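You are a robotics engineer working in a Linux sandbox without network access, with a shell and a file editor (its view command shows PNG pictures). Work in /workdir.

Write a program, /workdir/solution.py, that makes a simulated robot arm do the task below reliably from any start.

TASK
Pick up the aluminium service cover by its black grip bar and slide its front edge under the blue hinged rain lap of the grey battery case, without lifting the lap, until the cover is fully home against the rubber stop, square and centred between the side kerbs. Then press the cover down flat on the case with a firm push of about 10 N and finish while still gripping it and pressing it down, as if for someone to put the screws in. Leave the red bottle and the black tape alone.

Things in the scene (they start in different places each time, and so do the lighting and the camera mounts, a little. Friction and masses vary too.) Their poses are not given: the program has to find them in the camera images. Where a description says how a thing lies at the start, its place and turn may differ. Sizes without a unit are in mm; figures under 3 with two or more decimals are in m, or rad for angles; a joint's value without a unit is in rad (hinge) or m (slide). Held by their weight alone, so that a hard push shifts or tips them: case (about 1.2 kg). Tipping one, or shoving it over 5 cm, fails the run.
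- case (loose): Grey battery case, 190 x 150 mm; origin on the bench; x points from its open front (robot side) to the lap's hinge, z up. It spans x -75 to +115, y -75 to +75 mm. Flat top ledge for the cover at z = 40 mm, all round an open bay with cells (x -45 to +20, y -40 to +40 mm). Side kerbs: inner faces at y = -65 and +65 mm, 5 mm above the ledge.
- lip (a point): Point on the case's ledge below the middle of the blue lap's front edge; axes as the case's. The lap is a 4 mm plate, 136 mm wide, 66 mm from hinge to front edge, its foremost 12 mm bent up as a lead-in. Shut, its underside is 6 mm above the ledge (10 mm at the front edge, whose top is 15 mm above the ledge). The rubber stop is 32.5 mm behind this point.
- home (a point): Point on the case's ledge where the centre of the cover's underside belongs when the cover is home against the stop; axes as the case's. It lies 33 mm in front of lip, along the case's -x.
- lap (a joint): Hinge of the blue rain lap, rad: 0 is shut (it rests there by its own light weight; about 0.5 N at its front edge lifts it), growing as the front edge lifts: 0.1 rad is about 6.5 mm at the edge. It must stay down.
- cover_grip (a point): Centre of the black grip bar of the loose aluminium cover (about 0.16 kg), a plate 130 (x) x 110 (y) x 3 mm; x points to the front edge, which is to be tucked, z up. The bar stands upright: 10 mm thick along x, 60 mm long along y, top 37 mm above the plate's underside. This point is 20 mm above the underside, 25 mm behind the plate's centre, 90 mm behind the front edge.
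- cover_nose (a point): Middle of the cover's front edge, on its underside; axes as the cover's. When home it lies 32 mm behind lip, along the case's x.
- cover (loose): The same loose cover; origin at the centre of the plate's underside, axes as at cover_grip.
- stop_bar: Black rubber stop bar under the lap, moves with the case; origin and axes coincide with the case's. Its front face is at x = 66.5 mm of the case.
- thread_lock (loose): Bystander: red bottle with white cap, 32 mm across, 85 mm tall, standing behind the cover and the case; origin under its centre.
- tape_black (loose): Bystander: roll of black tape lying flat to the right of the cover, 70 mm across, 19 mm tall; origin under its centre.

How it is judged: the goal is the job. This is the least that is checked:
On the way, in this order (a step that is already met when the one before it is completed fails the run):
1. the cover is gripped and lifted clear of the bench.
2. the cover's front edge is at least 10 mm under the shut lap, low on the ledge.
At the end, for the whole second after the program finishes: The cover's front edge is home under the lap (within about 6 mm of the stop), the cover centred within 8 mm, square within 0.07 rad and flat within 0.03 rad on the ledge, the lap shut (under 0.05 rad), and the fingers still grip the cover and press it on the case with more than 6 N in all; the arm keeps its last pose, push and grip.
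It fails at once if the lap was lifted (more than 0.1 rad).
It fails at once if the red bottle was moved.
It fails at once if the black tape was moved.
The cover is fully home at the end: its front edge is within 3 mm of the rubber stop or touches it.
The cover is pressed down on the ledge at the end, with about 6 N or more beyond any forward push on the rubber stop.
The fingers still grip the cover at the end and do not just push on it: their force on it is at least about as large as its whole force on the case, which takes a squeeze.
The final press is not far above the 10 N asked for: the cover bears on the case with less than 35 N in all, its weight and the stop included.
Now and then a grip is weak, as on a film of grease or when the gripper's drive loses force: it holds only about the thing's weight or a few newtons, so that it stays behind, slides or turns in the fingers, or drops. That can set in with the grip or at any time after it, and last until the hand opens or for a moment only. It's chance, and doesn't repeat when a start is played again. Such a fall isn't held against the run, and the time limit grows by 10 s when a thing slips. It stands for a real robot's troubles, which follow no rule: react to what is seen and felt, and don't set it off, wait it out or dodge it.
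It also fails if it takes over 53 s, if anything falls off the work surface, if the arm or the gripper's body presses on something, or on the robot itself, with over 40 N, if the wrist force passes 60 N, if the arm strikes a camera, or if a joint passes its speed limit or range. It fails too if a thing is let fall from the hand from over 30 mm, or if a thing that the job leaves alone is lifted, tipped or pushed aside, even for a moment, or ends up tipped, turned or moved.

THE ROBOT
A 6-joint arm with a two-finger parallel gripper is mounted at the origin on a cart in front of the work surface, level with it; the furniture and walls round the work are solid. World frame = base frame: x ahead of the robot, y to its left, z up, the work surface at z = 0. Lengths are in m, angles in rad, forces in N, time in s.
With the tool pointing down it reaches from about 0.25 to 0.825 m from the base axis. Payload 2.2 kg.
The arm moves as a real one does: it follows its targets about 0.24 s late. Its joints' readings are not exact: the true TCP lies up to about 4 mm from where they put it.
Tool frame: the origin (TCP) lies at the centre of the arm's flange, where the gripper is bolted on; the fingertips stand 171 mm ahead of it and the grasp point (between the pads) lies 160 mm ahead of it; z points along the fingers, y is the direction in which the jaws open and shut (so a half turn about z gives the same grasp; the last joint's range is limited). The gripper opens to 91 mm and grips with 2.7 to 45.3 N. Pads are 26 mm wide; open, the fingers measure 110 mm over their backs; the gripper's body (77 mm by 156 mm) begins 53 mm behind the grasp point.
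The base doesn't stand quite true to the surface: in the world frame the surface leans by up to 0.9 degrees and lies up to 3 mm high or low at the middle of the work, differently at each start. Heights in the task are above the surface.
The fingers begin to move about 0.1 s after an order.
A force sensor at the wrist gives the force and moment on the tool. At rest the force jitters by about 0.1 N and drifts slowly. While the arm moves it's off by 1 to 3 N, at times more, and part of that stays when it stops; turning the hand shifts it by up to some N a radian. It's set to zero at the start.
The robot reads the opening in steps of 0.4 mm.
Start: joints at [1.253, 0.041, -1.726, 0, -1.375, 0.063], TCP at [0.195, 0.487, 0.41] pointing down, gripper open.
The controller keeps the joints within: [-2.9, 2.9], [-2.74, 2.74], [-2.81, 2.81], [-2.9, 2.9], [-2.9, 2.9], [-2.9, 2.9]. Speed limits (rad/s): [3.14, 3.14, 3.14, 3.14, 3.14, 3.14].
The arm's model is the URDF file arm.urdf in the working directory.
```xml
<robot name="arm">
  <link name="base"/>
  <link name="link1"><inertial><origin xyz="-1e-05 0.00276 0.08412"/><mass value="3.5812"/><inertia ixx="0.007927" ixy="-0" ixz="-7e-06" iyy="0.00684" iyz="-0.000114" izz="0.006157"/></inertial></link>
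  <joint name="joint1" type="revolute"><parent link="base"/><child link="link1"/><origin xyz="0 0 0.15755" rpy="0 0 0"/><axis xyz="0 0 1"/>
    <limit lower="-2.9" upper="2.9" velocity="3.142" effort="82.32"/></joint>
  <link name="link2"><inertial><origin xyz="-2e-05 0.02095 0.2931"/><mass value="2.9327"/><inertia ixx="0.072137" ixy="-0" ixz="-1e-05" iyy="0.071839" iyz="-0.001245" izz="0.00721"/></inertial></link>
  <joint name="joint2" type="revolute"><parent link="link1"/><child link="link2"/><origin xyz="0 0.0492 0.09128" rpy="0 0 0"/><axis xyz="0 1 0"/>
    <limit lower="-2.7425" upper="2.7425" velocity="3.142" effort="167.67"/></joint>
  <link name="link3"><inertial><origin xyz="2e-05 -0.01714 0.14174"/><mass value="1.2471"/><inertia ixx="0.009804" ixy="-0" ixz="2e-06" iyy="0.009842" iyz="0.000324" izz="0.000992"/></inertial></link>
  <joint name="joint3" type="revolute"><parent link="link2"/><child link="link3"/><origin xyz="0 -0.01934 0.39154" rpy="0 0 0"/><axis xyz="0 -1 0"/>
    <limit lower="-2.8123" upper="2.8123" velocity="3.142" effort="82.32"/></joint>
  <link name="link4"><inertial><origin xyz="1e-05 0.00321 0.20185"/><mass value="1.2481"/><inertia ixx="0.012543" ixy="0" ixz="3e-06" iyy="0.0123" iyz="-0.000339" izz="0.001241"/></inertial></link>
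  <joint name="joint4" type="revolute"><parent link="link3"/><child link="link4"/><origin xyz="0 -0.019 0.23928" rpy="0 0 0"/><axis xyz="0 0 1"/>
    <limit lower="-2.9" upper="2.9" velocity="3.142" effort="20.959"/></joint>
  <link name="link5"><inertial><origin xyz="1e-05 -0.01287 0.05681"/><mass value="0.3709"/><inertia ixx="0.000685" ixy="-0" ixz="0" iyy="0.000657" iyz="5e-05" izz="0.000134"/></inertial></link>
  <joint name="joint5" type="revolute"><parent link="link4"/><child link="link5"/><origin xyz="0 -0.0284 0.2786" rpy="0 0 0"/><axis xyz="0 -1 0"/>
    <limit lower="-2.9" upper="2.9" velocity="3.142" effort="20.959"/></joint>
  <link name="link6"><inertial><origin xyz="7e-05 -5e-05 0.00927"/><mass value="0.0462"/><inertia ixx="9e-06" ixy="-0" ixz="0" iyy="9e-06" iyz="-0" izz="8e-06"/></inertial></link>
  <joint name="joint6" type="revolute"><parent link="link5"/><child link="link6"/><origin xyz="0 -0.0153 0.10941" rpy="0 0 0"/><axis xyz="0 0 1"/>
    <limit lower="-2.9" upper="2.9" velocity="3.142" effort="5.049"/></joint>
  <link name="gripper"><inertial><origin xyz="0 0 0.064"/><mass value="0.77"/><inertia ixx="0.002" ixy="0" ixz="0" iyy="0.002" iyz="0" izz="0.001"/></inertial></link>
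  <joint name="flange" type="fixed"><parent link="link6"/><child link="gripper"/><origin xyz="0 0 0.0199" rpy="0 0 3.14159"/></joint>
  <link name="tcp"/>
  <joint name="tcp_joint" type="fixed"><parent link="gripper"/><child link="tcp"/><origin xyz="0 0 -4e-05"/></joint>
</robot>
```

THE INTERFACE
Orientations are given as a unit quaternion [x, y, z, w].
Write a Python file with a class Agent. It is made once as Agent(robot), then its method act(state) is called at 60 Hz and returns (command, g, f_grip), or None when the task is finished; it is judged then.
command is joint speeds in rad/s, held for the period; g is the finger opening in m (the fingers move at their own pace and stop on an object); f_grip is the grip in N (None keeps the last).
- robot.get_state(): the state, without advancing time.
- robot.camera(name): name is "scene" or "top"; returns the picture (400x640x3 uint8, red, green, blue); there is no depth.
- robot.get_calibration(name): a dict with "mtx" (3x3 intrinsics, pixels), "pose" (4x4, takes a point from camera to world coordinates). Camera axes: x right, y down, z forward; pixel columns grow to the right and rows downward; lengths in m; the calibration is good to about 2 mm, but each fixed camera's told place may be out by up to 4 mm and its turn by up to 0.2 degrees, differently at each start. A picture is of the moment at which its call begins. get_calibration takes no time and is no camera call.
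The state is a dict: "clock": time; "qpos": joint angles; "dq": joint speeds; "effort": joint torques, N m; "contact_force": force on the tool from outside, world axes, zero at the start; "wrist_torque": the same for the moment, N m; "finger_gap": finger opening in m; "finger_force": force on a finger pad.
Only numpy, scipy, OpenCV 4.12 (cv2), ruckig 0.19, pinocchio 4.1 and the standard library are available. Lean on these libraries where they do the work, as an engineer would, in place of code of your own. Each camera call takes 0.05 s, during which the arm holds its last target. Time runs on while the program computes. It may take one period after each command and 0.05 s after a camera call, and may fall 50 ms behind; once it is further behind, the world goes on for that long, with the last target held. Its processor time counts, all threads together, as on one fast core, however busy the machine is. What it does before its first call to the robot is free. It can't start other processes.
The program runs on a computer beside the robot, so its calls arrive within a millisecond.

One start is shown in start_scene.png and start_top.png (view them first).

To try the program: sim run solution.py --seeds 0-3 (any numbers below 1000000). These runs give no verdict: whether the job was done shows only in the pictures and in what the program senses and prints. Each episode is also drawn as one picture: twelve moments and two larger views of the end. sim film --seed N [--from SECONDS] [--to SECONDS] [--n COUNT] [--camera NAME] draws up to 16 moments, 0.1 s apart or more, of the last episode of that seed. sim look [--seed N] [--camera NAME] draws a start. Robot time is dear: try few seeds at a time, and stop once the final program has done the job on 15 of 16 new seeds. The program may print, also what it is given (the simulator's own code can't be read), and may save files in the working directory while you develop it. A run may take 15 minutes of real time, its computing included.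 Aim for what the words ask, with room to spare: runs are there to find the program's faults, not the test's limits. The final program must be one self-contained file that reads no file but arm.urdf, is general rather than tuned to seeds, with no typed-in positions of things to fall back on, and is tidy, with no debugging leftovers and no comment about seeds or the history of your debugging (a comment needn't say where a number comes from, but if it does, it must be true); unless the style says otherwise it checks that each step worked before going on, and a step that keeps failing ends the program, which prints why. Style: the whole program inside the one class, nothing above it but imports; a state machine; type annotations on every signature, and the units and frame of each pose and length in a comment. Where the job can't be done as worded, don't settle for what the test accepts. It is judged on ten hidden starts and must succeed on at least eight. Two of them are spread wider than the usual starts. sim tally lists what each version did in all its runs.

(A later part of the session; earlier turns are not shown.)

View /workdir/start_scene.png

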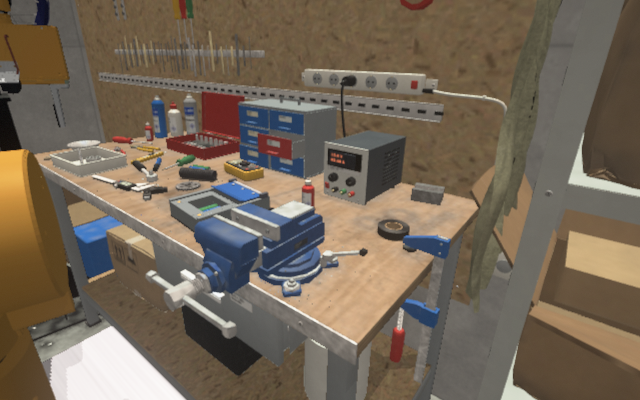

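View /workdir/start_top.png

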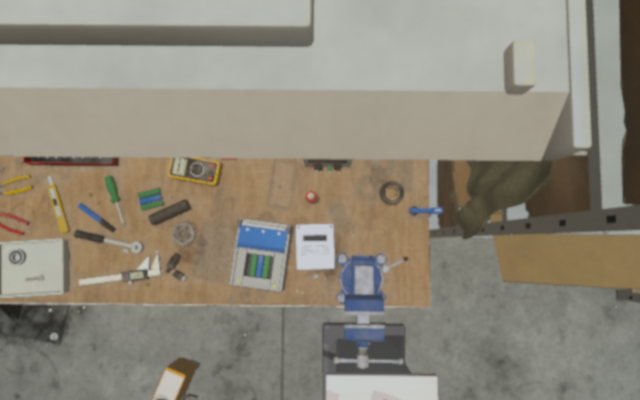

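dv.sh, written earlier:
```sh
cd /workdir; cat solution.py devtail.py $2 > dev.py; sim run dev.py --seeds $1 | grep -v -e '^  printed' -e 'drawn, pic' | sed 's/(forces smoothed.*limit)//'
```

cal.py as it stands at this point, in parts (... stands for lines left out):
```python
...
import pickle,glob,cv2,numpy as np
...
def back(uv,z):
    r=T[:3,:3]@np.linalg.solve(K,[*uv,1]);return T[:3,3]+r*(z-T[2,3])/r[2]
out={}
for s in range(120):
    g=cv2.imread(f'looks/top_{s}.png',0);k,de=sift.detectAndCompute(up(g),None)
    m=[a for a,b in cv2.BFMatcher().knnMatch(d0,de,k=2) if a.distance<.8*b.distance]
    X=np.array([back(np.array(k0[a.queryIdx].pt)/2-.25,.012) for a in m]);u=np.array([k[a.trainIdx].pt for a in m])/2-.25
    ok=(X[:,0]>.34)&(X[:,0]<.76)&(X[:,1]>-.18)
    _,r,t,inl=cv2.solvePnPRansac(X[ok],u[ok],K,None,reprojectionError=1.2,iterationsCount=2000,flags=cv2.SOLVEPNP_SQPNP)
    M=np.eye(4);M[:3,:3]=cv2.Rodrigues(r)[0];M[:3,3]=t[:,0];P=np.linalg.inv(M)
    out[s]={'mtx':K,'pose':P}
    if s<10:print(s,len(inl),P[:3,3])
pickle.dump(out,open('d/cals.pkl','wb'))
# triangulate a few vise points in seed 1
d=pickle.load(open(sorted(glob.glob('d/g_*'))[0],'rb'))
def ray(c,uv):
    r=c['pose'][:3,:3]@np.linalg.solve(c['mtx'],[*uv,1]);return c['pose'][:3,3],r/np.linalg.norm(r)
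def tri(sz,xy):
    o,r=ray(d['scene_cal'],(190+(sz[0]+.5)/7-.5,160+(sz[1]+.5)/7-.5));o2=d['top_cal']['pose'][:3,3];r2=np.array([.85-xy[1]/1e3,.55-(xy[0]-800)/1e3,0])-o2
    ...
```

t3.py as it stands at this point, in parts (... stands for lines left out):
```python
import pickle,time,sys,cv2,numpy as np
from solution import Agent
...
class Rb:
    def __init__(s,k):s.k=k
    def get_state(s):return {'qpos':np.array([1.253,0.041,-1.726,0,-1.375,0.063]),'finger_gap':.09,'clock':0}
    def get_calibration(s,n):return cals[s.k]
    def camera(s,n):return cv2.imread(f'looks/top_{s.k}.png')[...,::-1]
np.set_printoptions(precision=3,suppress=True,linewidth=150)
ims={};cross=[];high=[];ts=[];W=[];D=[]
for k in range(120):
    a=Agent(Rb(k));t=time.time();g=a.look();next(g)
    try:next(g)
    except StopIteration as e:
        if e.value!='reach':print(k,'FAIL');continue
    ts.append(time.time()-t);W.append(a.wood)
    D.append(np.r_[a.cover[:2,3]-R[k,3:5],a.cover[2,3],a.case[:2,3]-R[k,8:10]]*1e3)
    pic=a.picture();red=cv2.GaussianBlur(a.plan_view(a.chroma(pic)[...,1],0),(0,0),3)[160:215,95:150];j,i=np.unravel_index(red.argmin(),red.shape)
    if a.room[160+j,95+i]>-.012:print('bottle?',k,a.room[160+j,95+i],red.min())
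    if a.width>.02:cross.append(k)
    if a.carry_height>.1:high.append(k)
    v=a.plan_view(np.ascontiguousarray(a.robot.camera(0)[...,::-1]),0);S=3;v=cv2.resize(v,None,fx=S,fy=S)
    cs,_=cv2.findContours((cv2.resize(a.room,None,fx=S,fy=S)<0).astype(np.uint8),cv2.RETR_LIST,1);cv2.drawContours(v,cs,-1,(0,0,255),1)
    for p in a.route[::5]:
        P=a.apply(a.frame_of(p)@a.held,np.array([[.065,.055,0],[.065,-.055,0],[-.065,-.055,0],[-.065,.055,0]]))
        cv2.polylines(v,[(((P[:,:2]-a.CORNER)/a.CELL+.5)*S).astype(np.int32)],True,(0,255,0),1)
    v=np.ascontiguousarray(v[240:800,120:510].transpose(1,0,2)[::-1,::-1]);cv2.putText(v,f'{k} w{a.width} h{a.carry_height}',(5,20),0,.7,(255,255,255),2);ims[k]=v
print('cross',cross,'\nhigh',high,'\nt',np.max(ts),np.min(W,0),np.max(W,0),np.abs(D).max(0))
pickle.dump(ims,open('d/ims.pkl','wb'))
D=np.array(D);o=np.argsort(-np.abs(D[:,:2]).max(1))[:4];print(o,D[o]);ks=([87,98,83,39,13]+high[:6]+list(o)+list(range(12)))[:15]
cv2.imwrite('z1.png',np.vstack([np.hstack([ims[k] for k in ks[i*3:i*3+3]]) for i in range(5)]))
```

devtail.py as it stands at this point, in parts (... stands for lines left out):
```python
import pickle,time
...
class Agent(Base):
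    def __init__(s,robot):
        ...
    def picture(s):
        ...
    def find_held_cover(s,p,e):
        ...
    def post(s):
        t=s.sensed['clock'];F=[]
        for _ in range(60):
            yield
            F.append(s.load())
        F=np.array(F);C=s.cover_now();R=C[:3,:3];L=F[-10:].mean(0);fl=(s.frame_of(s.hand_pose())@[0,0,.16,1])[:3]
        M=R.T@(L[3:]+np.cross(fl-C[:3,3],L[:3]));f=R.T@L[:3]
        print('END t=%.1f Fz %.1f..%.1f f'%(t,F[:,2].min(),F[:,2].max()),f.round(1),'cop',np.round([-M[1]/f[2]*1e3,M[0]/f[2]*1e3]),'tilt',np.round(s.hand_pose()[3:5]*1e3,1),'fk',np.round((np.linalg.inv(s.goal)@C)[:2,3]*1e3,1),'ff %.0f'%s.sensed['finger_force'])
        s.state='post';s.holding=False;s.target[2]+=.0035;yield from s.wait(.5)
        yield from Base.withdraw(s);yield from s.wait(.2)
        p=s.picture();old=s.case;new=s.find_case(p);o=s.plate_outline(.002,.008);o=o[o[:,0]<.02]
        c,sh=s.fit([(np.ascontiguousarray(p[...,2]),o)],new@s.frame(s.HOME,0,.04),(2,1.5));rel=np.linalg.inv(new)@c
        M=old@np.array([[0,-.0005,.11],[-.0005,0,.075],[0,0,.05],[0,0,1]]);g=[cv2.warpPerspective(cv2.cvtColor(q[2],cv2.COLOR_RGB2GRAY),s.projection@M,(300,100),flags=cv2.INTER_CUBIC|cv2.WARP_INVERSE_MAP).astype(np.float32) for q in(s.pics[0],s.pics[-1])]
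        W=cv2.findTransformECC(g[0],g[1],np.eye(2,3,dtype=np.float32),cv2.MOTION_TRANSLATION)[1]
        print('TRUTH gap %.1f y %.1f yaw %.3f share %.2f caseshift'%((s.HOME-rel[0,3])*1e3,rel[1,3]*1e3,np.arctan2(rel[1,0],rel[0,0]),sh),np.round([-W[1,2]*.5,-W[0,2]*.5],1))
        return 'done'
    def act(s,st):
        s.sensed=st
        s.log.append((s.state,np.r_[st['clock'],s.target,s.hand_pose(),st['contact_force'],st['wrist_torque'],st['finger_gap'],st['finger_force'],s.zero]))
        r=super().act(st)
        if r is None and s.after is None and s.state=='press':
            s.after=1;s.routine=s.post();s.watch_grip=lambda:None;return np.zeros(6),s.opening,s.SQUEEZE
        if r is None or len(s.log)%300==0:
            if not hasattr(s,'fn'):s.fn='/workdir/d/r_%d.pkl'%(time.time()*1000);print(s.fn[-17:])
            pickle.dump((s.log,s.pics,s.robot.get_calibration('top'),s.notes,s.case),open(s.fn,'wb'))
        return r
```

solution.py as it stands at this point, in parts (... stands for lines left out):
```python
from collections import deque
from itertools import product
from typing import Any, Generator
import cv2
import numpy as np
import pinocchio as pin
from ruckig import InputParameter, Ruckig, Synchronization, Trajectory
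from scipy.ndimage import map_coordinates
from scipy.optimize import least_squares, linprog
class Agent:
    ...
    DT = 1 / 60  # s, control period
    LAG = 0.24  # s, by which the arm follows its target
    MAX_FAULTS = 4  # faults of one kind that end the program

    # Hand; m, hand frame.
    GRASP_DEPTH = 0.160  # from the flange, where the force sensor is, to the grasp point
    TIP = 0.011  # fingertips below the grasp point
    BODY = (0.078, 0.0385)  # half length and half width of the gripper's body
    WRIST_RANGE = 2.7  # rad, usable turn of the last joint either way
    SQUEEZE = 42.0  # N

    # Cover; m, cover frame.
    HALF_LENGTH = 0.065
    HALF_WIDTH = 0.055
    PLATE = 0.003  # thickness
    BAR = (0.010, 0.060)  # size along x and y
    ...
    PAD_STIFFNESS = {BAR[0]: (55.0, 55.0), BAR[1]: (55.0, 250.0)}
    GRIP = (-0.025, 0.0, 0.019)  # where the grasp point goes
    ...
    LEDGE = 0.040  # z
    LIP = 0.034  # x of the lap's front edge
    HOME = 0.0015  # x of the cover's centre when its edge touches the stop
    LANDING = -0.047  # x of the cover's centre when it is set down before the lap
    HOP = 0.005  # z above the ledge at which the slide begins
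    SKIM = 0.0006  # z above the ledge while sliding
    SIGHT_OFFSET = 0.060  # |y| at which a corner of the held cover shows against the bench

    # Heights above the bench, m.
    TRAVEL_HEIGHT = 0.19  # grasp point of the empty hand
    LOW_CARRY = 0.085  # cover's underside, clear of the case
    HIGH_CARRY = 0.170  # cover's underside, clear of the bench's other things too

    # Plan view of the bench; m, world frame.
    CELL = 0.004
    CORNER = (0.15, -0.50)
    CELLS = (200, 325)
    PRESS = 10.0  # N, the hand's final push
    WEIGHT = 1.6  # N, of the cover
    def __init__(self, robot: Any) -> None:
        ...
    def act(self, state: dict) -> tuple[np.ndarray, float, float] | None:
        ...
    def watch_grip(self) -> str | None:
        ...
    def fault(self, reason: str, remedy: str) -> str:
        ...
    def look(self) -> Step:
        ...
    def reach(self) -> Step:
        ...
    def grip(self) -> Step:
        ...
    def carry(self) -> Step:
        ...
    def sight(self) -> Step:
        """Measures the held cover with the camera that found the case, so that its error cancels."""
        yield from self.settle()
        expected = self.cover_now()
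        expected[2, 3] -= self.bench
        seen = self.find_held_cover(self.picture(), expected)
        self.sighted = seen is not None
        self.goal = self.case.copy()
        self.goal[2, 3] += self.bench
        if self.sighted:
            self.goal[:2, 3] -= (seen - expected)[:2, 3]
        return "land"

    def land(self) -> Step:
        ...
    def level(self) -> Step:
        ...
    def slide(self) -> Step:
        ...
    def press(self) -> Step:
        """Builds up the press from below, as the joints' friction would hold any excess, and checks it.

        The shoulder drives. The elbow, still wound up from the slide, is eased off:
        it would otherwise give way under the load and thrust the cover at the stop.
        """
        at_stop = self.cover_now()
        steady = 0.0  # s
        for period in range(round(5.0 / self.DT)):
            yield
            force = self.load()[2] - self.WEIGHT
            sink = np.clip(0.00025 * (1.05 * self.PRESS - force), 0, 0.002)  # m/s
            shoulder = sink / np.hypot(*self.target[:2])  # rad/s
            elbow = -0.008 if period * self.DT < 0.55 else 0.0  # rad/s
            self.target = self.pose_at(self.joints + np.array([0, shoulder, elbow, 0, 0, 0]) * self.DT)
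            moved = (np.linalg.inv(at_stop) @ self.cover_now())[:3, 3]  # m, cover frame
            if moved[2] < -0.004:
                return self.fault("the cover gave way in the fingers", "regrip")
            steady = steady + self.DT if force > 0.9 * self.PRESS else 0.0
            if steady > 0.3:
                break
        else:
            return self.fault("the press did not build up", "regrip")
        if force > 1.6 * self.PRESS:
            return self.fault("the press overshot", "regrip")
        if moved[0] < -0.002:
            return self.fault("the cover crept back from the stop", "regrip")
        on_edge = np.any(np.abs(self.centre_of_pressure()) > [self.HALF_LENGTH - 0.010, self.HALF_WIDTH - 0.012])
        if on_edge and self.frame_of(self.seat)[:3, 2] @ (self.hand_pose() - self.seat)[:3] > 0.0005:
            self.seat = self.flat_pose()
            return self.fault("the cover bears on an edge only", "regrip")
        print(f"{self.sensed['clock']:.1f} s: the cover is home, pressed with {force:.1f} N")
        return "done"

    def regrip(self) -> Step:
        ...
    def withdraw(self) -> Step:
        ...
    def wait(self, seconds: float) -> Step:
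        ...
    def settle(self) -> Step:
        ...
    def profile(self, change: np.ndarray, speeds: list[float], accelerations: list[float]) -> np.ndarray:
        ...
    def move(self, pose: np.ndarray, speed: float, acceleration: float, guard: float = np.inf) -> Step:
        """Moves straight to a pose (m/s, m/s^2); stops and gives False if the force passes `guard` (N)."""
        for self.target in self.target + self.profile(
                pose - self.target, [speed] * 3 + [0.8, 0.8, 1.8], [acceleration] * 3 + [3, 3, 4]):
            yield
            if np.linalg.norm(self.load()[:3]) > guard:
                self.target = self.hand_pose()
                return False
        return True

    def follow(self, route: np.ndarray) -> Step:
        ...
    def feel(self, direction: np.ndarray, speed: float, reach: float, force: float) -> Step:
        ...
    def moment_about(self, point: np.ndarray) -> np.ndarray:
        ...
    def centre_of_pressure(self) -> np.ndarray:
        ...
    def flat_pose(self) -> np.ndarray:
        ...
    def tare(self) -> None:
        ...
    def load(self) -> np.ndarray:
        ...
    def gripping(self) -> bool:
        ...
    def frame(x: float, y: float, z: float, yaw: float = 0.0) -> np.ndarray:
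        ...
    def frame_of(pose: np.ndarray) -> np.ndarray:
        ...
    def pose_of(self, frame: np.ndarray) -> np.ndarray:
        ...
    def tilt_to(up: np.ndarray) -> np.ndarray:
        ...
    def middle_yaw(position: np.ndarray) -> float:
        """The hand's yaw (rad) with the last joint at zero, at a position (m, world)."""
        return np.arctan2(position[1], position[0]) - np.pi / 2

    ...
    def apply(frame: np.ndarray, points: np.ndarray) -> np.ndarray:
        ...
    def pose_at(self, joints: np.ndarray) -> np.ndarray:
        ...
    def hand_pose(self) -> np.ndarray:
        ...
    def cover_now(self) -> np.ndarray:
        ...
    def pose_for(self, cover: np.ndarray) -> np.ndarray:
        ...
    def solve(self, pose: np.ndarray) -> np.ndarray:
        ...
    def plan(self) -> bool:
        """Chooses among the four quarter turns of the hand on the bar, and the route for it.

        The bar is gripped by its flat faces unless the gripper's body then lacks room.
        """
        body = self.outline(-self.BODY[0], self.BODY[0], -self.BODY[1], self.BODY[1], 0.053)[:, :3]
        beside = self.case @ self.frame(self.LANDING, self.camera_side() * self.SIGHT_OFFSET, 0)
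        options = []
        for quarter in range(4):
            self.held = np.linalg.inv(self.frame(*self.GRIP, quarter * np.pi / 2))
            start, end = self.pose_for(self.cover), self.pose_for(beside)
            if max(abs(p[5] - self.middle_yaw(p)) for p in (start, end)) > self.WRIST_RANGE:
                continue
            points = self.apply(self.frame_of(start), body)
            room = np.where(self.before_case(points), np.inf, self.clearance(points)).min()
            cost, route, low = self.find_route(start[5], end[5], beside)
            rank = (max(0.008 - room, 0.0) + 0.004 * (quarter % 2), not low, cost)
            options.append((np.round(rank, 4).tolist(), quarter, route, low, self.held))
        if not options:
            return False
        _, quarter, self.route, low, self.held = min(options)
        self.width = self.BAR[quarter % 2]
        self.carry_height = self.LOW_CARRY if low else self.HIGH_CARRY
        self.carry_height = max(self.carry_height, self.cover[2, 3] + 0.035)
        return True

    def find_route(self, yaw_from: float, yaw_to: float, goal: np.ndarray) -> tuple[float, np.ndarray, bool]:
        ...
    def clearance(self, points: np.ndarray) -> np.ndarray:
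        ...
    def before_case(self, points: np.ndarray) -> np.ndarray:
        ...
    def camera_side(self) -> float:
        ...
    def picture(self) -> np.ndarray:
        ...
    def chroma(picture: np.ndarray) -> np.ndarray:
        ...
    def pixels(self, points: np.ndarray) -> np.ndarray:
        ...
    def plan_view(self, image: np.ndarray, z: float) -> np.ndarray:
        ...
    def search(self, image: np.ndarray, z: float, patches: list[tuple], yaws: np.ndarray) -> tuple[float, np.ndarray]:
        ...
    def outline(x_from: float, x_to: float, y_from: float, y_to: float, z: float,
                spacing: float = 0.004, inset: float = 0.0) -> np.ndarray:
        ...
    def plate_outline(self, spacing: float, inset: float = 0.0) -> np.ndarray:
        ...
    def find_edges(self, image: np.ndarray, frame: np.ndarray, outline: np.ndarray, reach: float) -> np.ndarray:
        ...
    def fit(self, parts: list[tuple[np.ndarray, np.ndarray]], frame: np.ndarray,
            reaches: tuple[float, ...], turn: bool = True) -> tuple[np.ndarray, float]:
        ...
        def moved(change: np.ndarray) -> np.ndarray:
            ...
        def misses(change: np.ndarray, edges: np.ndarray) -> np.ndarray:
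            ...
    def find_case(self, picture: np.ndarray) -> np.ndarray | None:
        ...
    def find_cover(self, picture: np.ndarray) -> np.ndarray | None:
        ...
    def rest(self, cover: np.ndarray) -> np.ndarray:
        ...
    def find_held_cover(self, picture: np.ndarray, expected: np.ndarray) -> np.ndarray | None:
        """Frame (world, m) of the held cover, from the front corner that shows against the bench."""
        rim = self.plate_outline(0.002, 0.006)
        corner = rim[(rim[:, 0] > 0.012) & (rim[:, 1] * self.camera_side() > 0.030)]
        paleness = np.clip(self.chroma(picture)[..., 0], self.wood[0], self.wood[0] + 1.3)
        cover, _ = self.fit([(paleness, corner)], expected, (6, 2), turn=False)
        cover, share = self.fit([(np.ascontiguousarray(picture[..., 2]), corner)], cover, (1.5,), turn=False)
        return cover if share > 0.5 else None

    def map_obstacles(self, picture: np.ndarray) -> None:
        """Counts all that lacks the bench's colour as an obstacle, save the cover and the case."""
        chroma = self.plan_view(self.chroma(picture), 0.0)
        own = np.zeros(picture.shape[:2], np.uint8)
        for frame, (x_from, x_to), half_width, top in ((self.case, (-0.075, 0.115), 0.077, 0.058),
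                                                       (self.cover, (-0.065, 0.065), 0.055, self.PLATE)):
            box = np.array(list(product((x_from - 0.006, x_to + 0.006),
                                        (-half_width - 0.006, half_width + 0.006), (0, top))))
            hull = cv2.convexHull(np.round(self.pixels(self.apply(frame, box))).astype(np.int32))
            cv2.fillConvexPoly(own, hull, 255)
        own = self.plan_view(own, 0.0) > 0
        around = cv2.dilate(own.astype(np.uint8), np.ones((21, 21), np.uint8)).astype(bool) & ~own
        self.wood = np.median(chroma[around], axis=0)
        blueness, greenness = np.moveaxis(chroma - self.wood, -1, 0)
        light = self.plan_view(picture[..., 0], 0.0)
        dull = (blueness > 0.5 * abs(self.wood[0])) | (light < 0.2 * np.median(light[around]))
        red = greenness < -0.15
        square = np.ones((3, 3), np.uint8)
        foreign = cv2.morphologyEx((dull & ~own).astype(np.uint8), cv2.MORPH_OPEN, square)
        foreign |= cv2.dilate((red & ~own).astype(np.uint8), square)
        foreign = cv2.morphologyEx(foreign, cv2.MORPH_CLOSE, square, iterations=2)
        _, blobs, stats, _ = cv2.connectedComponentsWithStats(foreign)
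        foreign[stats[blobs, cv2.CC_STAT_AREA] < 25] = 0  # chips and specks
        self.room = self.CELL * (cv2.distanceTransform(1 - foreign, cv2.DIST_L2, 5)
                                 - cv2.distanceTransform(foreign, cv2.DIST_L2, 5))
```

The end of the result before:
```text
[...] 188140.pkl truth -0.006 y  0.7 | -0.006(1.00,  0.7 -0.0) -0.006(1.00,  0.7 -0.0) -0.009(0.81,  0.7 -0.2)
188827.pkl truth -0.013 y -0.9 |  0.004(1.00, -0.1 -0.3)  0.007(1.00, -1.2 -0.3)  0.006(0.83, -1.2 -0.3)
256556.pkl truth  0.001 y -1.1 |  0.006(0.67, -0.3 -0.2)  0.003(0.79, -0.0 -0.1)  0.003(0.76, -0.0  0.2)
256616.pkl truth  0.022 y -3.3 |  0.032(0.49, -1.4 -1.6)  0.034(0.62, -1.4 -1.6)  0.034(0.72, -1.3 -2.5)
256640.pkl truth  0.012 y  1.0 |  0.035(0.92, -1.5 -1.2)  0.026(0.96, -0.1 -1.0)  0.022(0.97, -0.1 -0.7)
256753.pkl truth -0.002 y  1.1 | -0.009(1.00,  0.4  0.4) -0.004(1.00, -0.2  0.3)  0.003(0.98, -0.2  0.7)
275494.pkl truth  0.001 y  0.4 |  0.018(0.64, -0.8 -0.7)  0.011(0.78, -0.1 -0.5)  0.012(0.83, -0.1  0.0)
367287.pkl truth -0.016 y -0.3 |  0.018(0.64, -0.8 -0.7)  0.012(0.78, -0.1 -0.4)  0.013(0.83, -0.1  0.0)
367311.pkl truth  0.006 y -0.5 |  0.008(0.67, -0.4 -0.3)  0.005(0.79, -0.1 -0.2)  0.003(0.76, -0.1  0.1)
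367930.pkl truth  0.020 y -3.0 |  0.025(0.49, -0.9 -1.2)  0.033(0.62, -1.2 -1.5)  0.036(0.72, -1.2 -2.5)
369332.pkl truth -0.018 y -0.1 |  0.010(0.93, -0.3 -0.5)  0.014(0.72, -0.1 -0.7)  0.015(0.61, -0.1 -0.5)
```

```bash
cd /workdir; python3 - <<'E'
exec(open('ed.py').read())
between("        self.goal = self.case.copy()","        return \"land\"",'''        self.goal = self.frame(0, 0, self.bench) @ self.case
        if self.sighted:
            error = np.linalg.inv(expected) @ seen
            twist = np.arctan2(error[1, 0], error[0, 0])
            twist -= np.clip(twist, -0.012, 0.012)  # rad, less the picture's noise
            seen = expected @ self.frame(*error[:2, 3], 0, twist)
            self.goal = expected @ np.linalg.inv(seen) @ self.goal
''')
between("        corner = rim[","    def map_obstacles",'''        corner = rim[(rim[:, 0] > 0.012) & (rim[:, 1] * self.camera_side() > 0.030)]
        edges = rim[(rim[:, 3] > 0) | (rim[:, 4] * self.camera_side() > 0)]
        paleness = np.clip(self.chroma(picture)[..., 0], self.wood[0], self.wood[0] + 1.3)
        blue = np.ascontiguousarray(picture[..., 2])
        cover, _ = self.fit([(paleness, corner)], expected, (6, 2), turn=False)
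        cover, share = self.fit([(blue, corner)], cover, (1.5,), turn=False)
        return self.fit([(blue, edges)], cover, (1.5, 1.5))[0] if share > 0.5 else None

''')
rep('''            force = self.load()[2] - self.WEIGHT
            sink = np.clip(0.00025 * (1.05 * self.PRESS - force), 0, 0.002)  # m/s
''','''            thrust, _, force = self.load()[:3] @ at_stop[:3, :3] * [-1, 1, 1] - [0, 0, self.WEIGHT]  # N
            wanted = max(self.PRESS, thrust + 7.5)  # N, so that the ledge bears most of the push
            sink = np.clip(0.00025 * (1.05 * wanted - force), 0, 0.002)  # m/s
''')
rep("force > 0.9 * self.PRESS","force > 0.9 * wanted")
rep("elbow = -0.008 if","elbow = -0.009 if")
save()
E
cat > drop.py <<'E'

Dev=Agent
class Agent(Dev):
    did=False
    def find_cover(s,p):
        c=super().find_cover(p)
        if c is not None:print('cover',np.round((np.linalg.inv(s.case)@c)[:3,3]*1e3),np.round(s.pose_of(c)[3:],2))
        return c
    def sight(s):
        if s.did: return (yield from Dev.sight(s))
        s.did=True
        x,y,yaw=[(-.01,-.098,.25),(.05,-.04,-.5),(-.03,-.045,.2),(.03,-.1,1.1)][int(s.eye[0]*1e6)%4 if PICK is None else PICK]
        print('placing',x,y,yaw)
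        p=s.pose_for(s.case@s.frame(x,y,s.bench+.07,yaw));yield from s.move(p,.15,.5);yield from s.settle();s.tare()
        yield from s.feel(np.array([0,0,-1.]),.012,.04,1.5)
        return 'withdraw'
E
for i in 0 1 2 3; do (cat drop.py; echo "PICK=$i") > drop_i.py; bash dv.sh $(echo 0 8 18 16 | cut -d' ' -f$((i+1))) drop_i.py; done
```

```text
seed 0: ran (57.57 s, 1.42 s of it while the program computed)
  peaks : {'wrist_N': 16.33, 'joint_speed': 0.8}
    cover [ 164. -248.    0.] [ 0.   0.  -1.2]
    1799215474685.pkl
    placing -0.01 -0.098 0.25
    cover [   2. -152.    0.] [ 0.    0.   -0.14]
    22.6 s, carry: the cover left the fingers; going to 'withdraw'
    cover [   1. -154.    0.] [ 0.    0.   -0.13]
    sight [ 1.8 -0.2] bench 5.4 w 0.06 h 0.085
    37.3 s, land: the cover slipped in the fingers; going to 'regrip'
    51.7 s: the cover is home, pressed with 11.3 N
    END t=51.8 Fz 12.9..13.3 f [-4.1 -1.3 13.2] cop [-23. -10.] tilt [0.8 0.4] fk [1.8 0.4] ff 42
    TRUTH gap 1.3 y 1.4 yaw 0.003 share 1.00 caseshift [-0.  0.]
1 run
seed 8: ran (44.11 s, 1.09 s of it while the program computed)
  peaks : {'wrist_N': 13.85, 'joint_speed': 0.63}
    cover [  48. -311.    0.] [ 0.    0.   -2.25]
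    1799215524383.pkl
    placing 0.05 -0.04 -0.5
    cover [ 49. -39.  55.] [ 0.    0.   -0.23]
    sight [-2.2  0.5] bench 4.1 w 0.01 h 0.09
    38.8 s: the cover is home, pressed with 11.2 N
    END t=38.9 Fz 12.6..12.9 f [ 0.3  0.7 12.8] cop [-26.  15.] tilt [-11.   -3.3] fk [ 1.3 -0.1] ff 42
    TRUTH gap 0.7 y 0.6 yaw -0.005 share 1.00 caseshift [-0. -0.]
1 run
seed 18: ran (40.29 s, 1.09 s of it while the program computed)
  peaks : {'wrist_N': 12.73, 'joint_speed': 0.63}
    cover [ 209. -133.    0.] [ 0.    0.   -1.54]
    1799215562151.pkl
    placing -0.03 -0.045 0.2
    cover [-41. -37.  43.] [-0.06  0.01  0.07]
    sight [-0.7  0.2] bench 2.6 w 0.01 h 0.085
    35.1 s: the cover is home, pressed with 12.5 N
    END t=35.1 Fz 13.9..14.2 f [-4.  -1.6 14.1] cop [-20.   0.] tilt [  6.8 -13.9] fk [0.8 0.5] ff 42
    TRUTH gap 0.5 y 0.4 yaw -0.005 share 1.00 caseshift [-0. -0.]
1 run
seed 16: ran (44.01 s, 1.09 s of it while the program computed)
  peaks : {'wrist_N': 16.61, 'joint_speed': 0.8}
    cover [ 107. -325.    0.] [ 0.    0.   -2.13]
    1799215598011.pkl
    placing 0.03 -0.1 1.1
    cover [  14. -135.   22.] [ 0.37 -0.02  1.53]
    sight [-2.  -3.9] bench 5.5 w 0.06 h 0.085
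    38.5 s: the cover is home, pressed with 11.1 N
    END t=38.5 Fz 12.5..12.7 f [-1.   2.8 12.6] cop [-12.  13.] tilt [ -6.4 -10.1] fk [0.7 0. ] ff 42
    TRUTH gap 0.5 y 0.0 yaw 0.008 share 0.99 caseshift [-0. -0.]
1 run
```

```bash
cd /workdir; python3 - <<'E'
exec(open('ed.py').read())
between("        for self.target in self.target + self.profile(","            yield\n            if np.linalg.norm(self.load()",'''        path = self.target + self.profile(pose - self.target, [speed] * 3 + [0.8, 0.8, 1.5],
                                          [acceleration] * 3 + [3, 3, 4])
        for waypoint in path:
            self.target = waypoint
''')
save()
E
for s in $(seq 120 219); do f=$(sim look --seed $s --camera top | cut -d' ' -f2); mv $f looks/top_$s.png; done
sed -i 's/range(120)/range(220)/' cal.py; python3 cal.py >/dev/null
cat > t5.py <<'E'
import pickle,time,sys,cv2,numpy as np
from solution import Agent
cals=pickle.load(open('d/cals.pkl','rb'))
class Rb:
    def __init__(s,k):s.k=k
    def get_state(s):return {'qpos':np.array([1.253,0.041,-1.726,0,-1.375,0.063]),'finger_gap':.09,'clock':0}
    def get_calibration(s,n):return cals[s.k]
    def camera(s,n):return cv2.imread(f'looks/top_{s.k}.png')[...,::-1]
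class A(Agent):
    def search(s,*a):r=super().search(*a);s.rec.append(r[0]);return r
    def fit(s,*a,**k):r=super().fit(*a,**k);s.sh.append(r[1]);return r
np.set_printoptions(precision=3,suppress=True,linewidth=150)
ims={};R=[]
for k in range(220):
    a=A(Rb(k));a.rec=[];a.sh=[];g=a.look();next(g)
    try:next(g)
    except StopIteration as e:
        if e.value!='reach':print(k,'FAIL');continue
    pic=a.picture();v=lambda x:pic[tuple(np.round(a.pixels(a.apply(a.cover,np.array([x,0,.02])))[::-1]).astype(int))][2]
    body=a.outline(-.078,.078,-.0385,.0385,.053)[:,:3];room=a.clearance(a.apply(a.frame_of(a.pose_for(a.cover)),body)).min()
    R.append([k,*a.rec,a.sh[0],a.sh[-1],v(-.025)/v(.025),room,a.width>.02,a.carry_height>.1,*a.case[:2,3],a.pose_of(a.case)[5],*a.cover[:3,3]])
    v=a.plan_view(np.ascontiguousarray(a.robot.camera(0)[...,::-1]),0);S=3;v=cv2.resize(v,None,fx=S,fy=S)
    cs,_=cv2.findContours((cv2.resize(a.room,None,fx=S,fy=S)<0).astype(np.uint8),cv2.RETR_LIST,1);cv2.drawContours(v,cs,-1,(0,0,255),1)
    D=lambda P,c:cv2.polylines(v,[(((P[:,:2]-a.CORNER)/a.CELL+.5)*S).astype(np.int32)],True,c,1)
    B=np.array([[1,1,0],[1,-1,0],[-1,-1,0],[-1,1,0]])
    for p in a.route[::5]:D(a.apply(a.frame_of(p)@a.held,B*[.065,.055,0]),(0,255,0))
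    D(a.apply(a.frame_of(a.route[0]),B*[.078,.0385,0]),(255,0,255))
    v=np.ascontiguousarray(v[260:800,120:510].transpose(1,0,2)[::-1,::-1]);cv2.putText(v,f'{k} w{a.width} h{a.carry_height}',(5,20),0,.7,(255,255,255),2);ims[k]=v
R=np.array(R,float);print('k casescore coverscore caseshare covershare barratio room cross high case cover',R.min(0),R.max(0),R.mean(0),sep='\n')
ks=list(R[np.argsort(R[:,6])[:6],0])+[99,100]+list(R[np.argsort(R[:,10])[:3],0])+list(R[np.argsort(R[:,2])[:2],0])+list(R[np.argsort(R[:,4])[:2],0])
cv2.imwrite('z1.png',np.vstack([np.hstack([ims[k] for k in ks[i*3:i*3+3]]) for i in range(5)]))
E
OMP_NUM_THREADS=1 python3 t5.py
```

View /workdir/z1.png

```text
k casescore coverscore caseshare covershare barratio room cross high case cover
[ 0.     0.889  0.742  0.816  0.808  0.018 -0.015  0.     0.     0.435  0.231 -0.155  0.479 -0.032  0.   ]
[219.      0.941   0.932   1.      1.      0.16    0.071   1.      1.      0.584   0.444   0.391   0.702   0.249   0.   ]
[109.5     0.922   0.885   0.993   0.995   0.058   0.03    0.164   0.118   0.488   0.346   0.116   0.61    0.108   0.   ]
```

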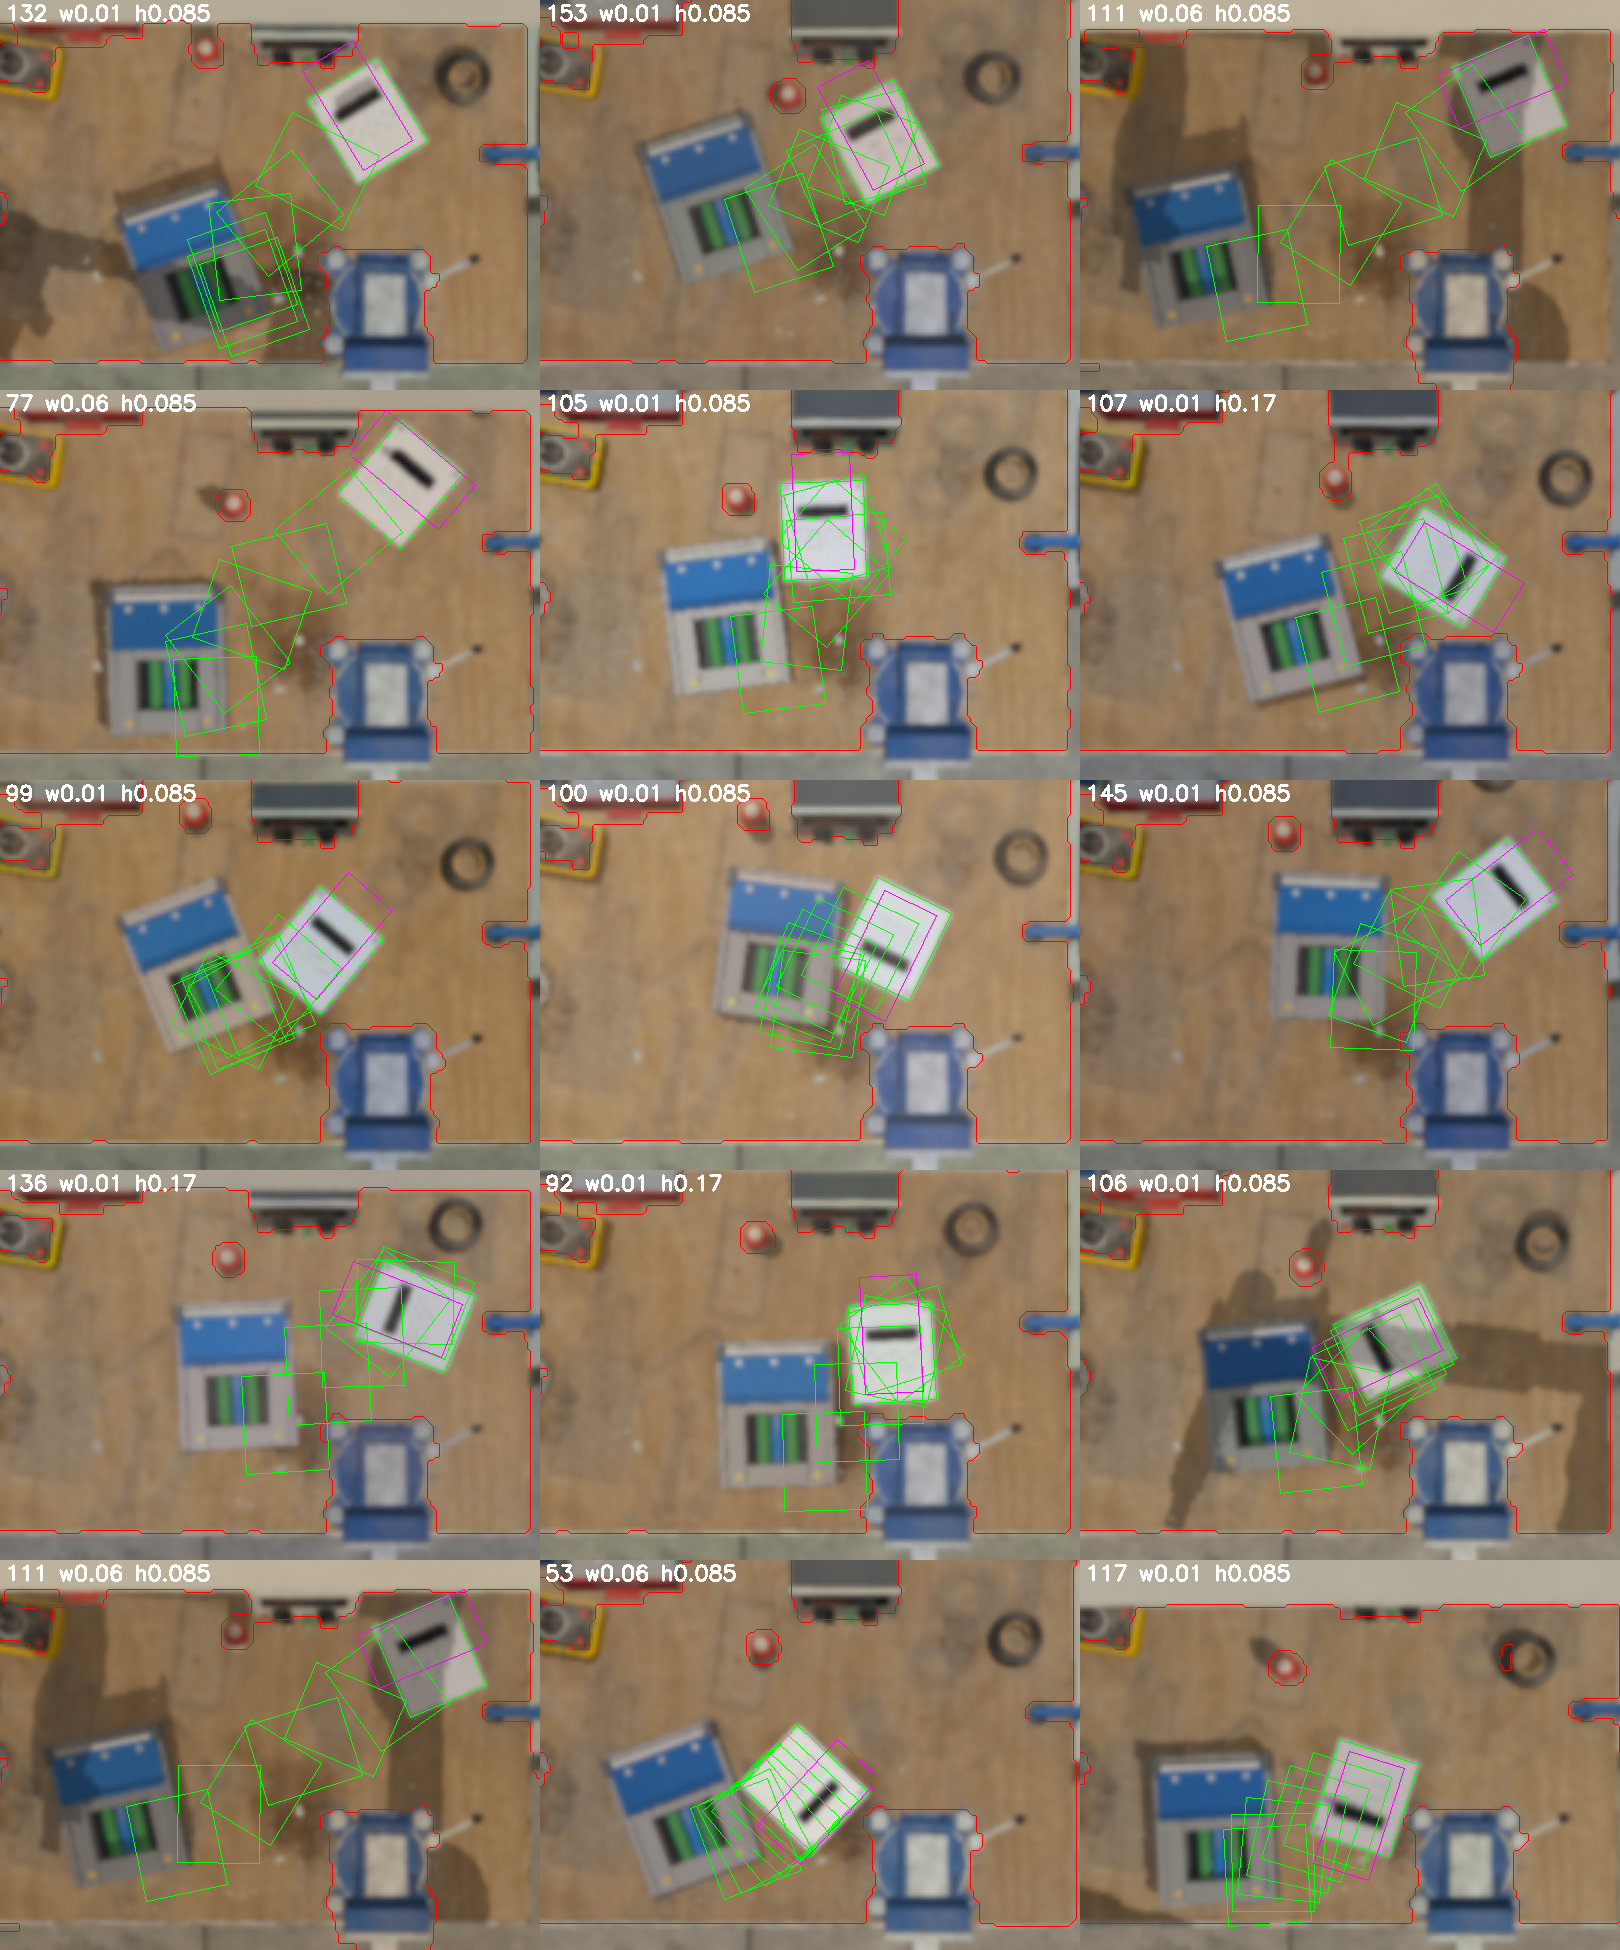

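```bash
cd /workdir; python3 - <<'E'
exec(open('ed.py').read())
rep("WRIST_RANGE = 2.7 ","WRIST_RANGE = 2.84 ")
rep("        return np.arctan2(position[1], position[0]) - np.pi / 2","        aside = 0.033  # m, by which the arm's links put the hand to the right of the first joint's heading\n        return np.arctan2(position[1], position[0]) + np.arcsin(aside / np.hypot(*position[:2])) - np.pi / 2")
between("        light = self.plan_view","        red = green",'''        paleness = blueness / abs(self.wood[0])
        light = self.plan_view(picture[..., 0], 0.0)
        light /= np.median(light[around])
        dull = (paleness > 0.5) | (light < 0.2) | ((paleness > 0.22) & (light < 0.42))
''')
save()
E
OMP_NUM_THREADS=1 python3 t5.py
```

View /workdir/z1.png

```text
k casescore coverscore caseshare covershare barratio room cross high case cover
[ 0.     0.889  0.742  0.816  0.808  0.018 -0.009  0.     0.     0.435  0.231 -0.155  0.479 -0.032  0.   ]
[219.      0.941   0.932   1.      1.      0.16    0.071   1.      1.      0.584   0.444   0.391   0.702   0.249   0.   ]
[109.5     0.922   0.885   0.993   0.995   0.058   0.029   0.182   0.123   0.488   0.346   0.116   0.61    0.108   0.   ]
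```

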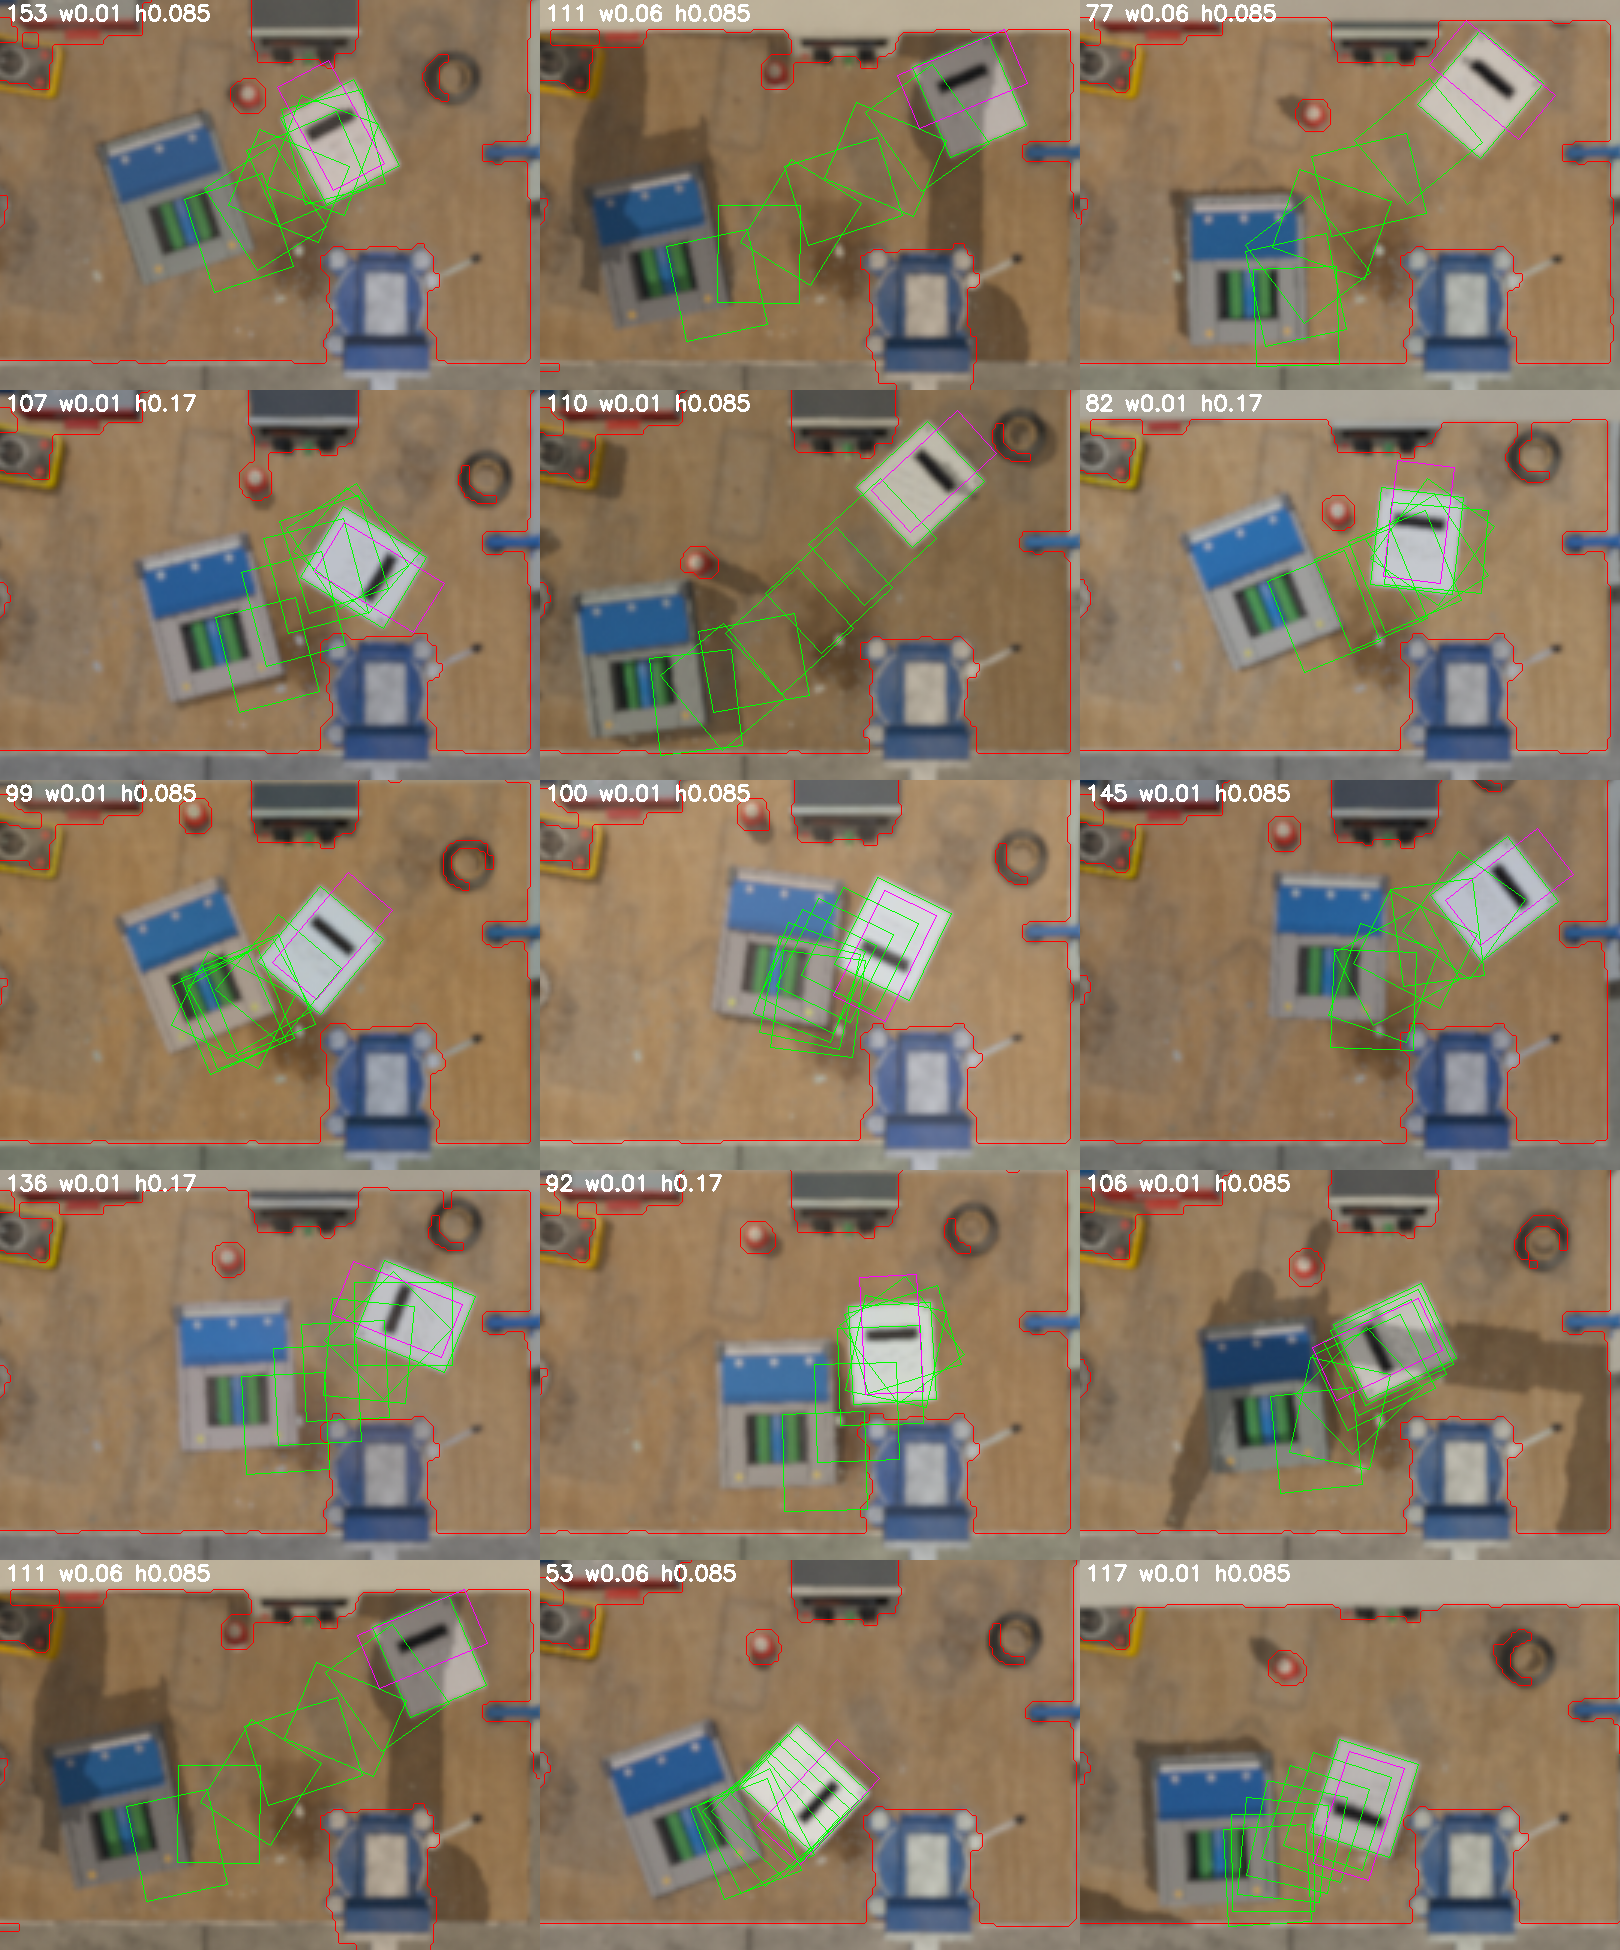

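```bash
cd /workdir; python3 - <<'E'
exec(open('ed.py').read())
rep("LOW_CARRY = 0.085","LOW_CARRY = 0.090")
rep("            if max(abs(p[5] - self.middle_yaw(p)) for p in (start, end)) > self.WRIST_RANGE:","""            slide = [self.pose_for(self.case @ self.frame(x, 0, 0)) for x in (self.LANDING, self.HOME)]
            if max(abs(p[5] - self.middle_yaw(p)) for p in (start, end, *slide)) > self.WRIST_RANGE:""")
save()
t=open('devtail.py').read()
t=t.replace("        r=super().act(st)\n","""        if s.state in('slide','press') and s.seat is not None:
            C=s.cover_now();nose=s.apply(C,np.array([[.065,.055,.003],[.065,-.055,.003]]))
            if s.apply(np.linalg.inv(s.goal),nose)[:,0].max()>.042:s.top=max(getattr(s,'top',0),s.apply(np.linalg.inv(s.frame_of(s.seat)@s.held),nose)[:,2].max())
        r=super().act(st)
""").replace("'ff %.0f'%s.sensed['finger_force']","'ff %.0f nosetop %.1f'%(s.sensed['finger_force'],s.top*1e3)")
open('devtail.py','w').write(t)
E
bash dv.sh 153,111,300-303
```

```text
seed 153: ran (33.94 s, 0.72 s of it while the program computed)
  peaks : {'wrist_N': 13.07, 'joint_speed': 0.7}
    1799216300167.pkl
    sight [-3.8  5.2] bench 0.8 w 0.01 h 0.09
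    15.9 s, land: the cover slipped in the fingers; going to 'regrip'
    28.6 s: the cover is home, pressed with 10.8 N
    END t=28.6 Fz 12.2..12.4 f [ 1.   0.8 12.3] cop [-21.   2.] tilt [ 1.2 -2.9] fk [-2.1 -0. ] ff 42 nosetop 4.4
    TRUTH gap 0.2 y 0.6 yaw -0.009 share 1.00 caseshift [ 0. -0.]
seed 111: ran (35.36 s, 0.78 s of it while the program computed)
  peaks : {'wrist_N': 14.21, 'joint_speed': 0.59}
    1799216300024.pkl
    sight [-6.3 -4.7] bench 6.5 w 0.06 h 0.09
    14.5 s, land: the cover slipped in the fingers; going to 'regrip'
    29.1 s: the cover is home, pressed with 12.3 N
    END t=29.2 Fz 14.0..14.6 f [-5.5 -2.2 14.4] cop [-23.  10.] tilt [-2.6  7.2] fk [1.2 0.2] ff 42 nosetop 4.2
    TRUTH gap 0.7 y 1.1 yaw -0.012 share 0.98 caseshift [-0.1  0.4]
seed 300: ran (29.78 s, 0.77 s of it while the program computed)
  peaks : {'wrist_N': 15.09, 'joint_speed': 0.77}
    1799216299961.pkl
    sight [-2.7 -3.5] bench 2.4 w 0.01 h 0.09
    24.6 s: the cover is home, pressed with 12.3 N
    END t=24.6 Fz 13.9..14.1 f [-2.7  0.2 14. ] cop [-29.   8.] tilt [ 9.9 -9.9] fk [1.3 0.4] ff 42 nosetop 4.1
    TRUTH gap -1.1 y 0.1 yaw 0.008 share 0.98 caseshift [-0.  0.]
seed 301: ran (29.72 s, 0.75 s of it while the program computed)
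  peaks : {'wrist_N': 16.85, 'joint_speed': 0.68}
    1799216299954.pkl
    sight [-6.1 -0.2] bench 0.1 w 0.01 h 0.09
    24.4 s: the cover is home, pressed with 11.3 N
    END t=24.5 Fz 12.8..13.1 f [ 0.2  0.7 12.9] cop [-25.   6.] tilt [6.6 7.1] fk [3.1 0.3] ff 42 nosetop 4.1
    TRUTH gap -0.5 y 0.8 yaw -0.004 share 1.00 caseshift [-0.  0.]
seed 302: ran (29.25 s, 0.78 s of it while the program computed)
  peaks : {'wrist_N': 13.69, 'joint_speed': 0.77}
    1799216317771.pkl
    sight [ 7. -4.] bench 3.2 w 0.06 h 0.09
    23.8 s: the cover is home, pressed with 12.1 N
    END t=23.8 Fz 13.7..14.2 f [-4.9  0.3 14.2] cop [1. 4.] tilt [  8.2 -15.5] fk [0.7 0.4] ff 42 nosetop 4.2
    TRUTH gap -0.0 y -0.1 yaw -0.001 share 1.00 caseshift [-0. -0.]
seed 303: ran (29.15 s, 0.8 s of it while the program computed)
  peaks : {'wrist_N': 14.5, 'joint_speed': 0.8}
    1799216319693.pkl
    sight [4.9 0.7] bench 1.8 w 0.01 h 0.09
    23.9 s: the cover is home, pressed with 11.3 N
    END t=23.9 Fz 12.7..13.0 f [ 0.3  0.8 12.9] cop [-23.   6.] tilt [ 3.8 -5.7] fk [2.4 0.2] ff 42 nosetop 4.1
    TRUTH gap 0.4 y 0.8 yaw 0.003 share 0.98 caseshift [-0.  0.]
6 run
```

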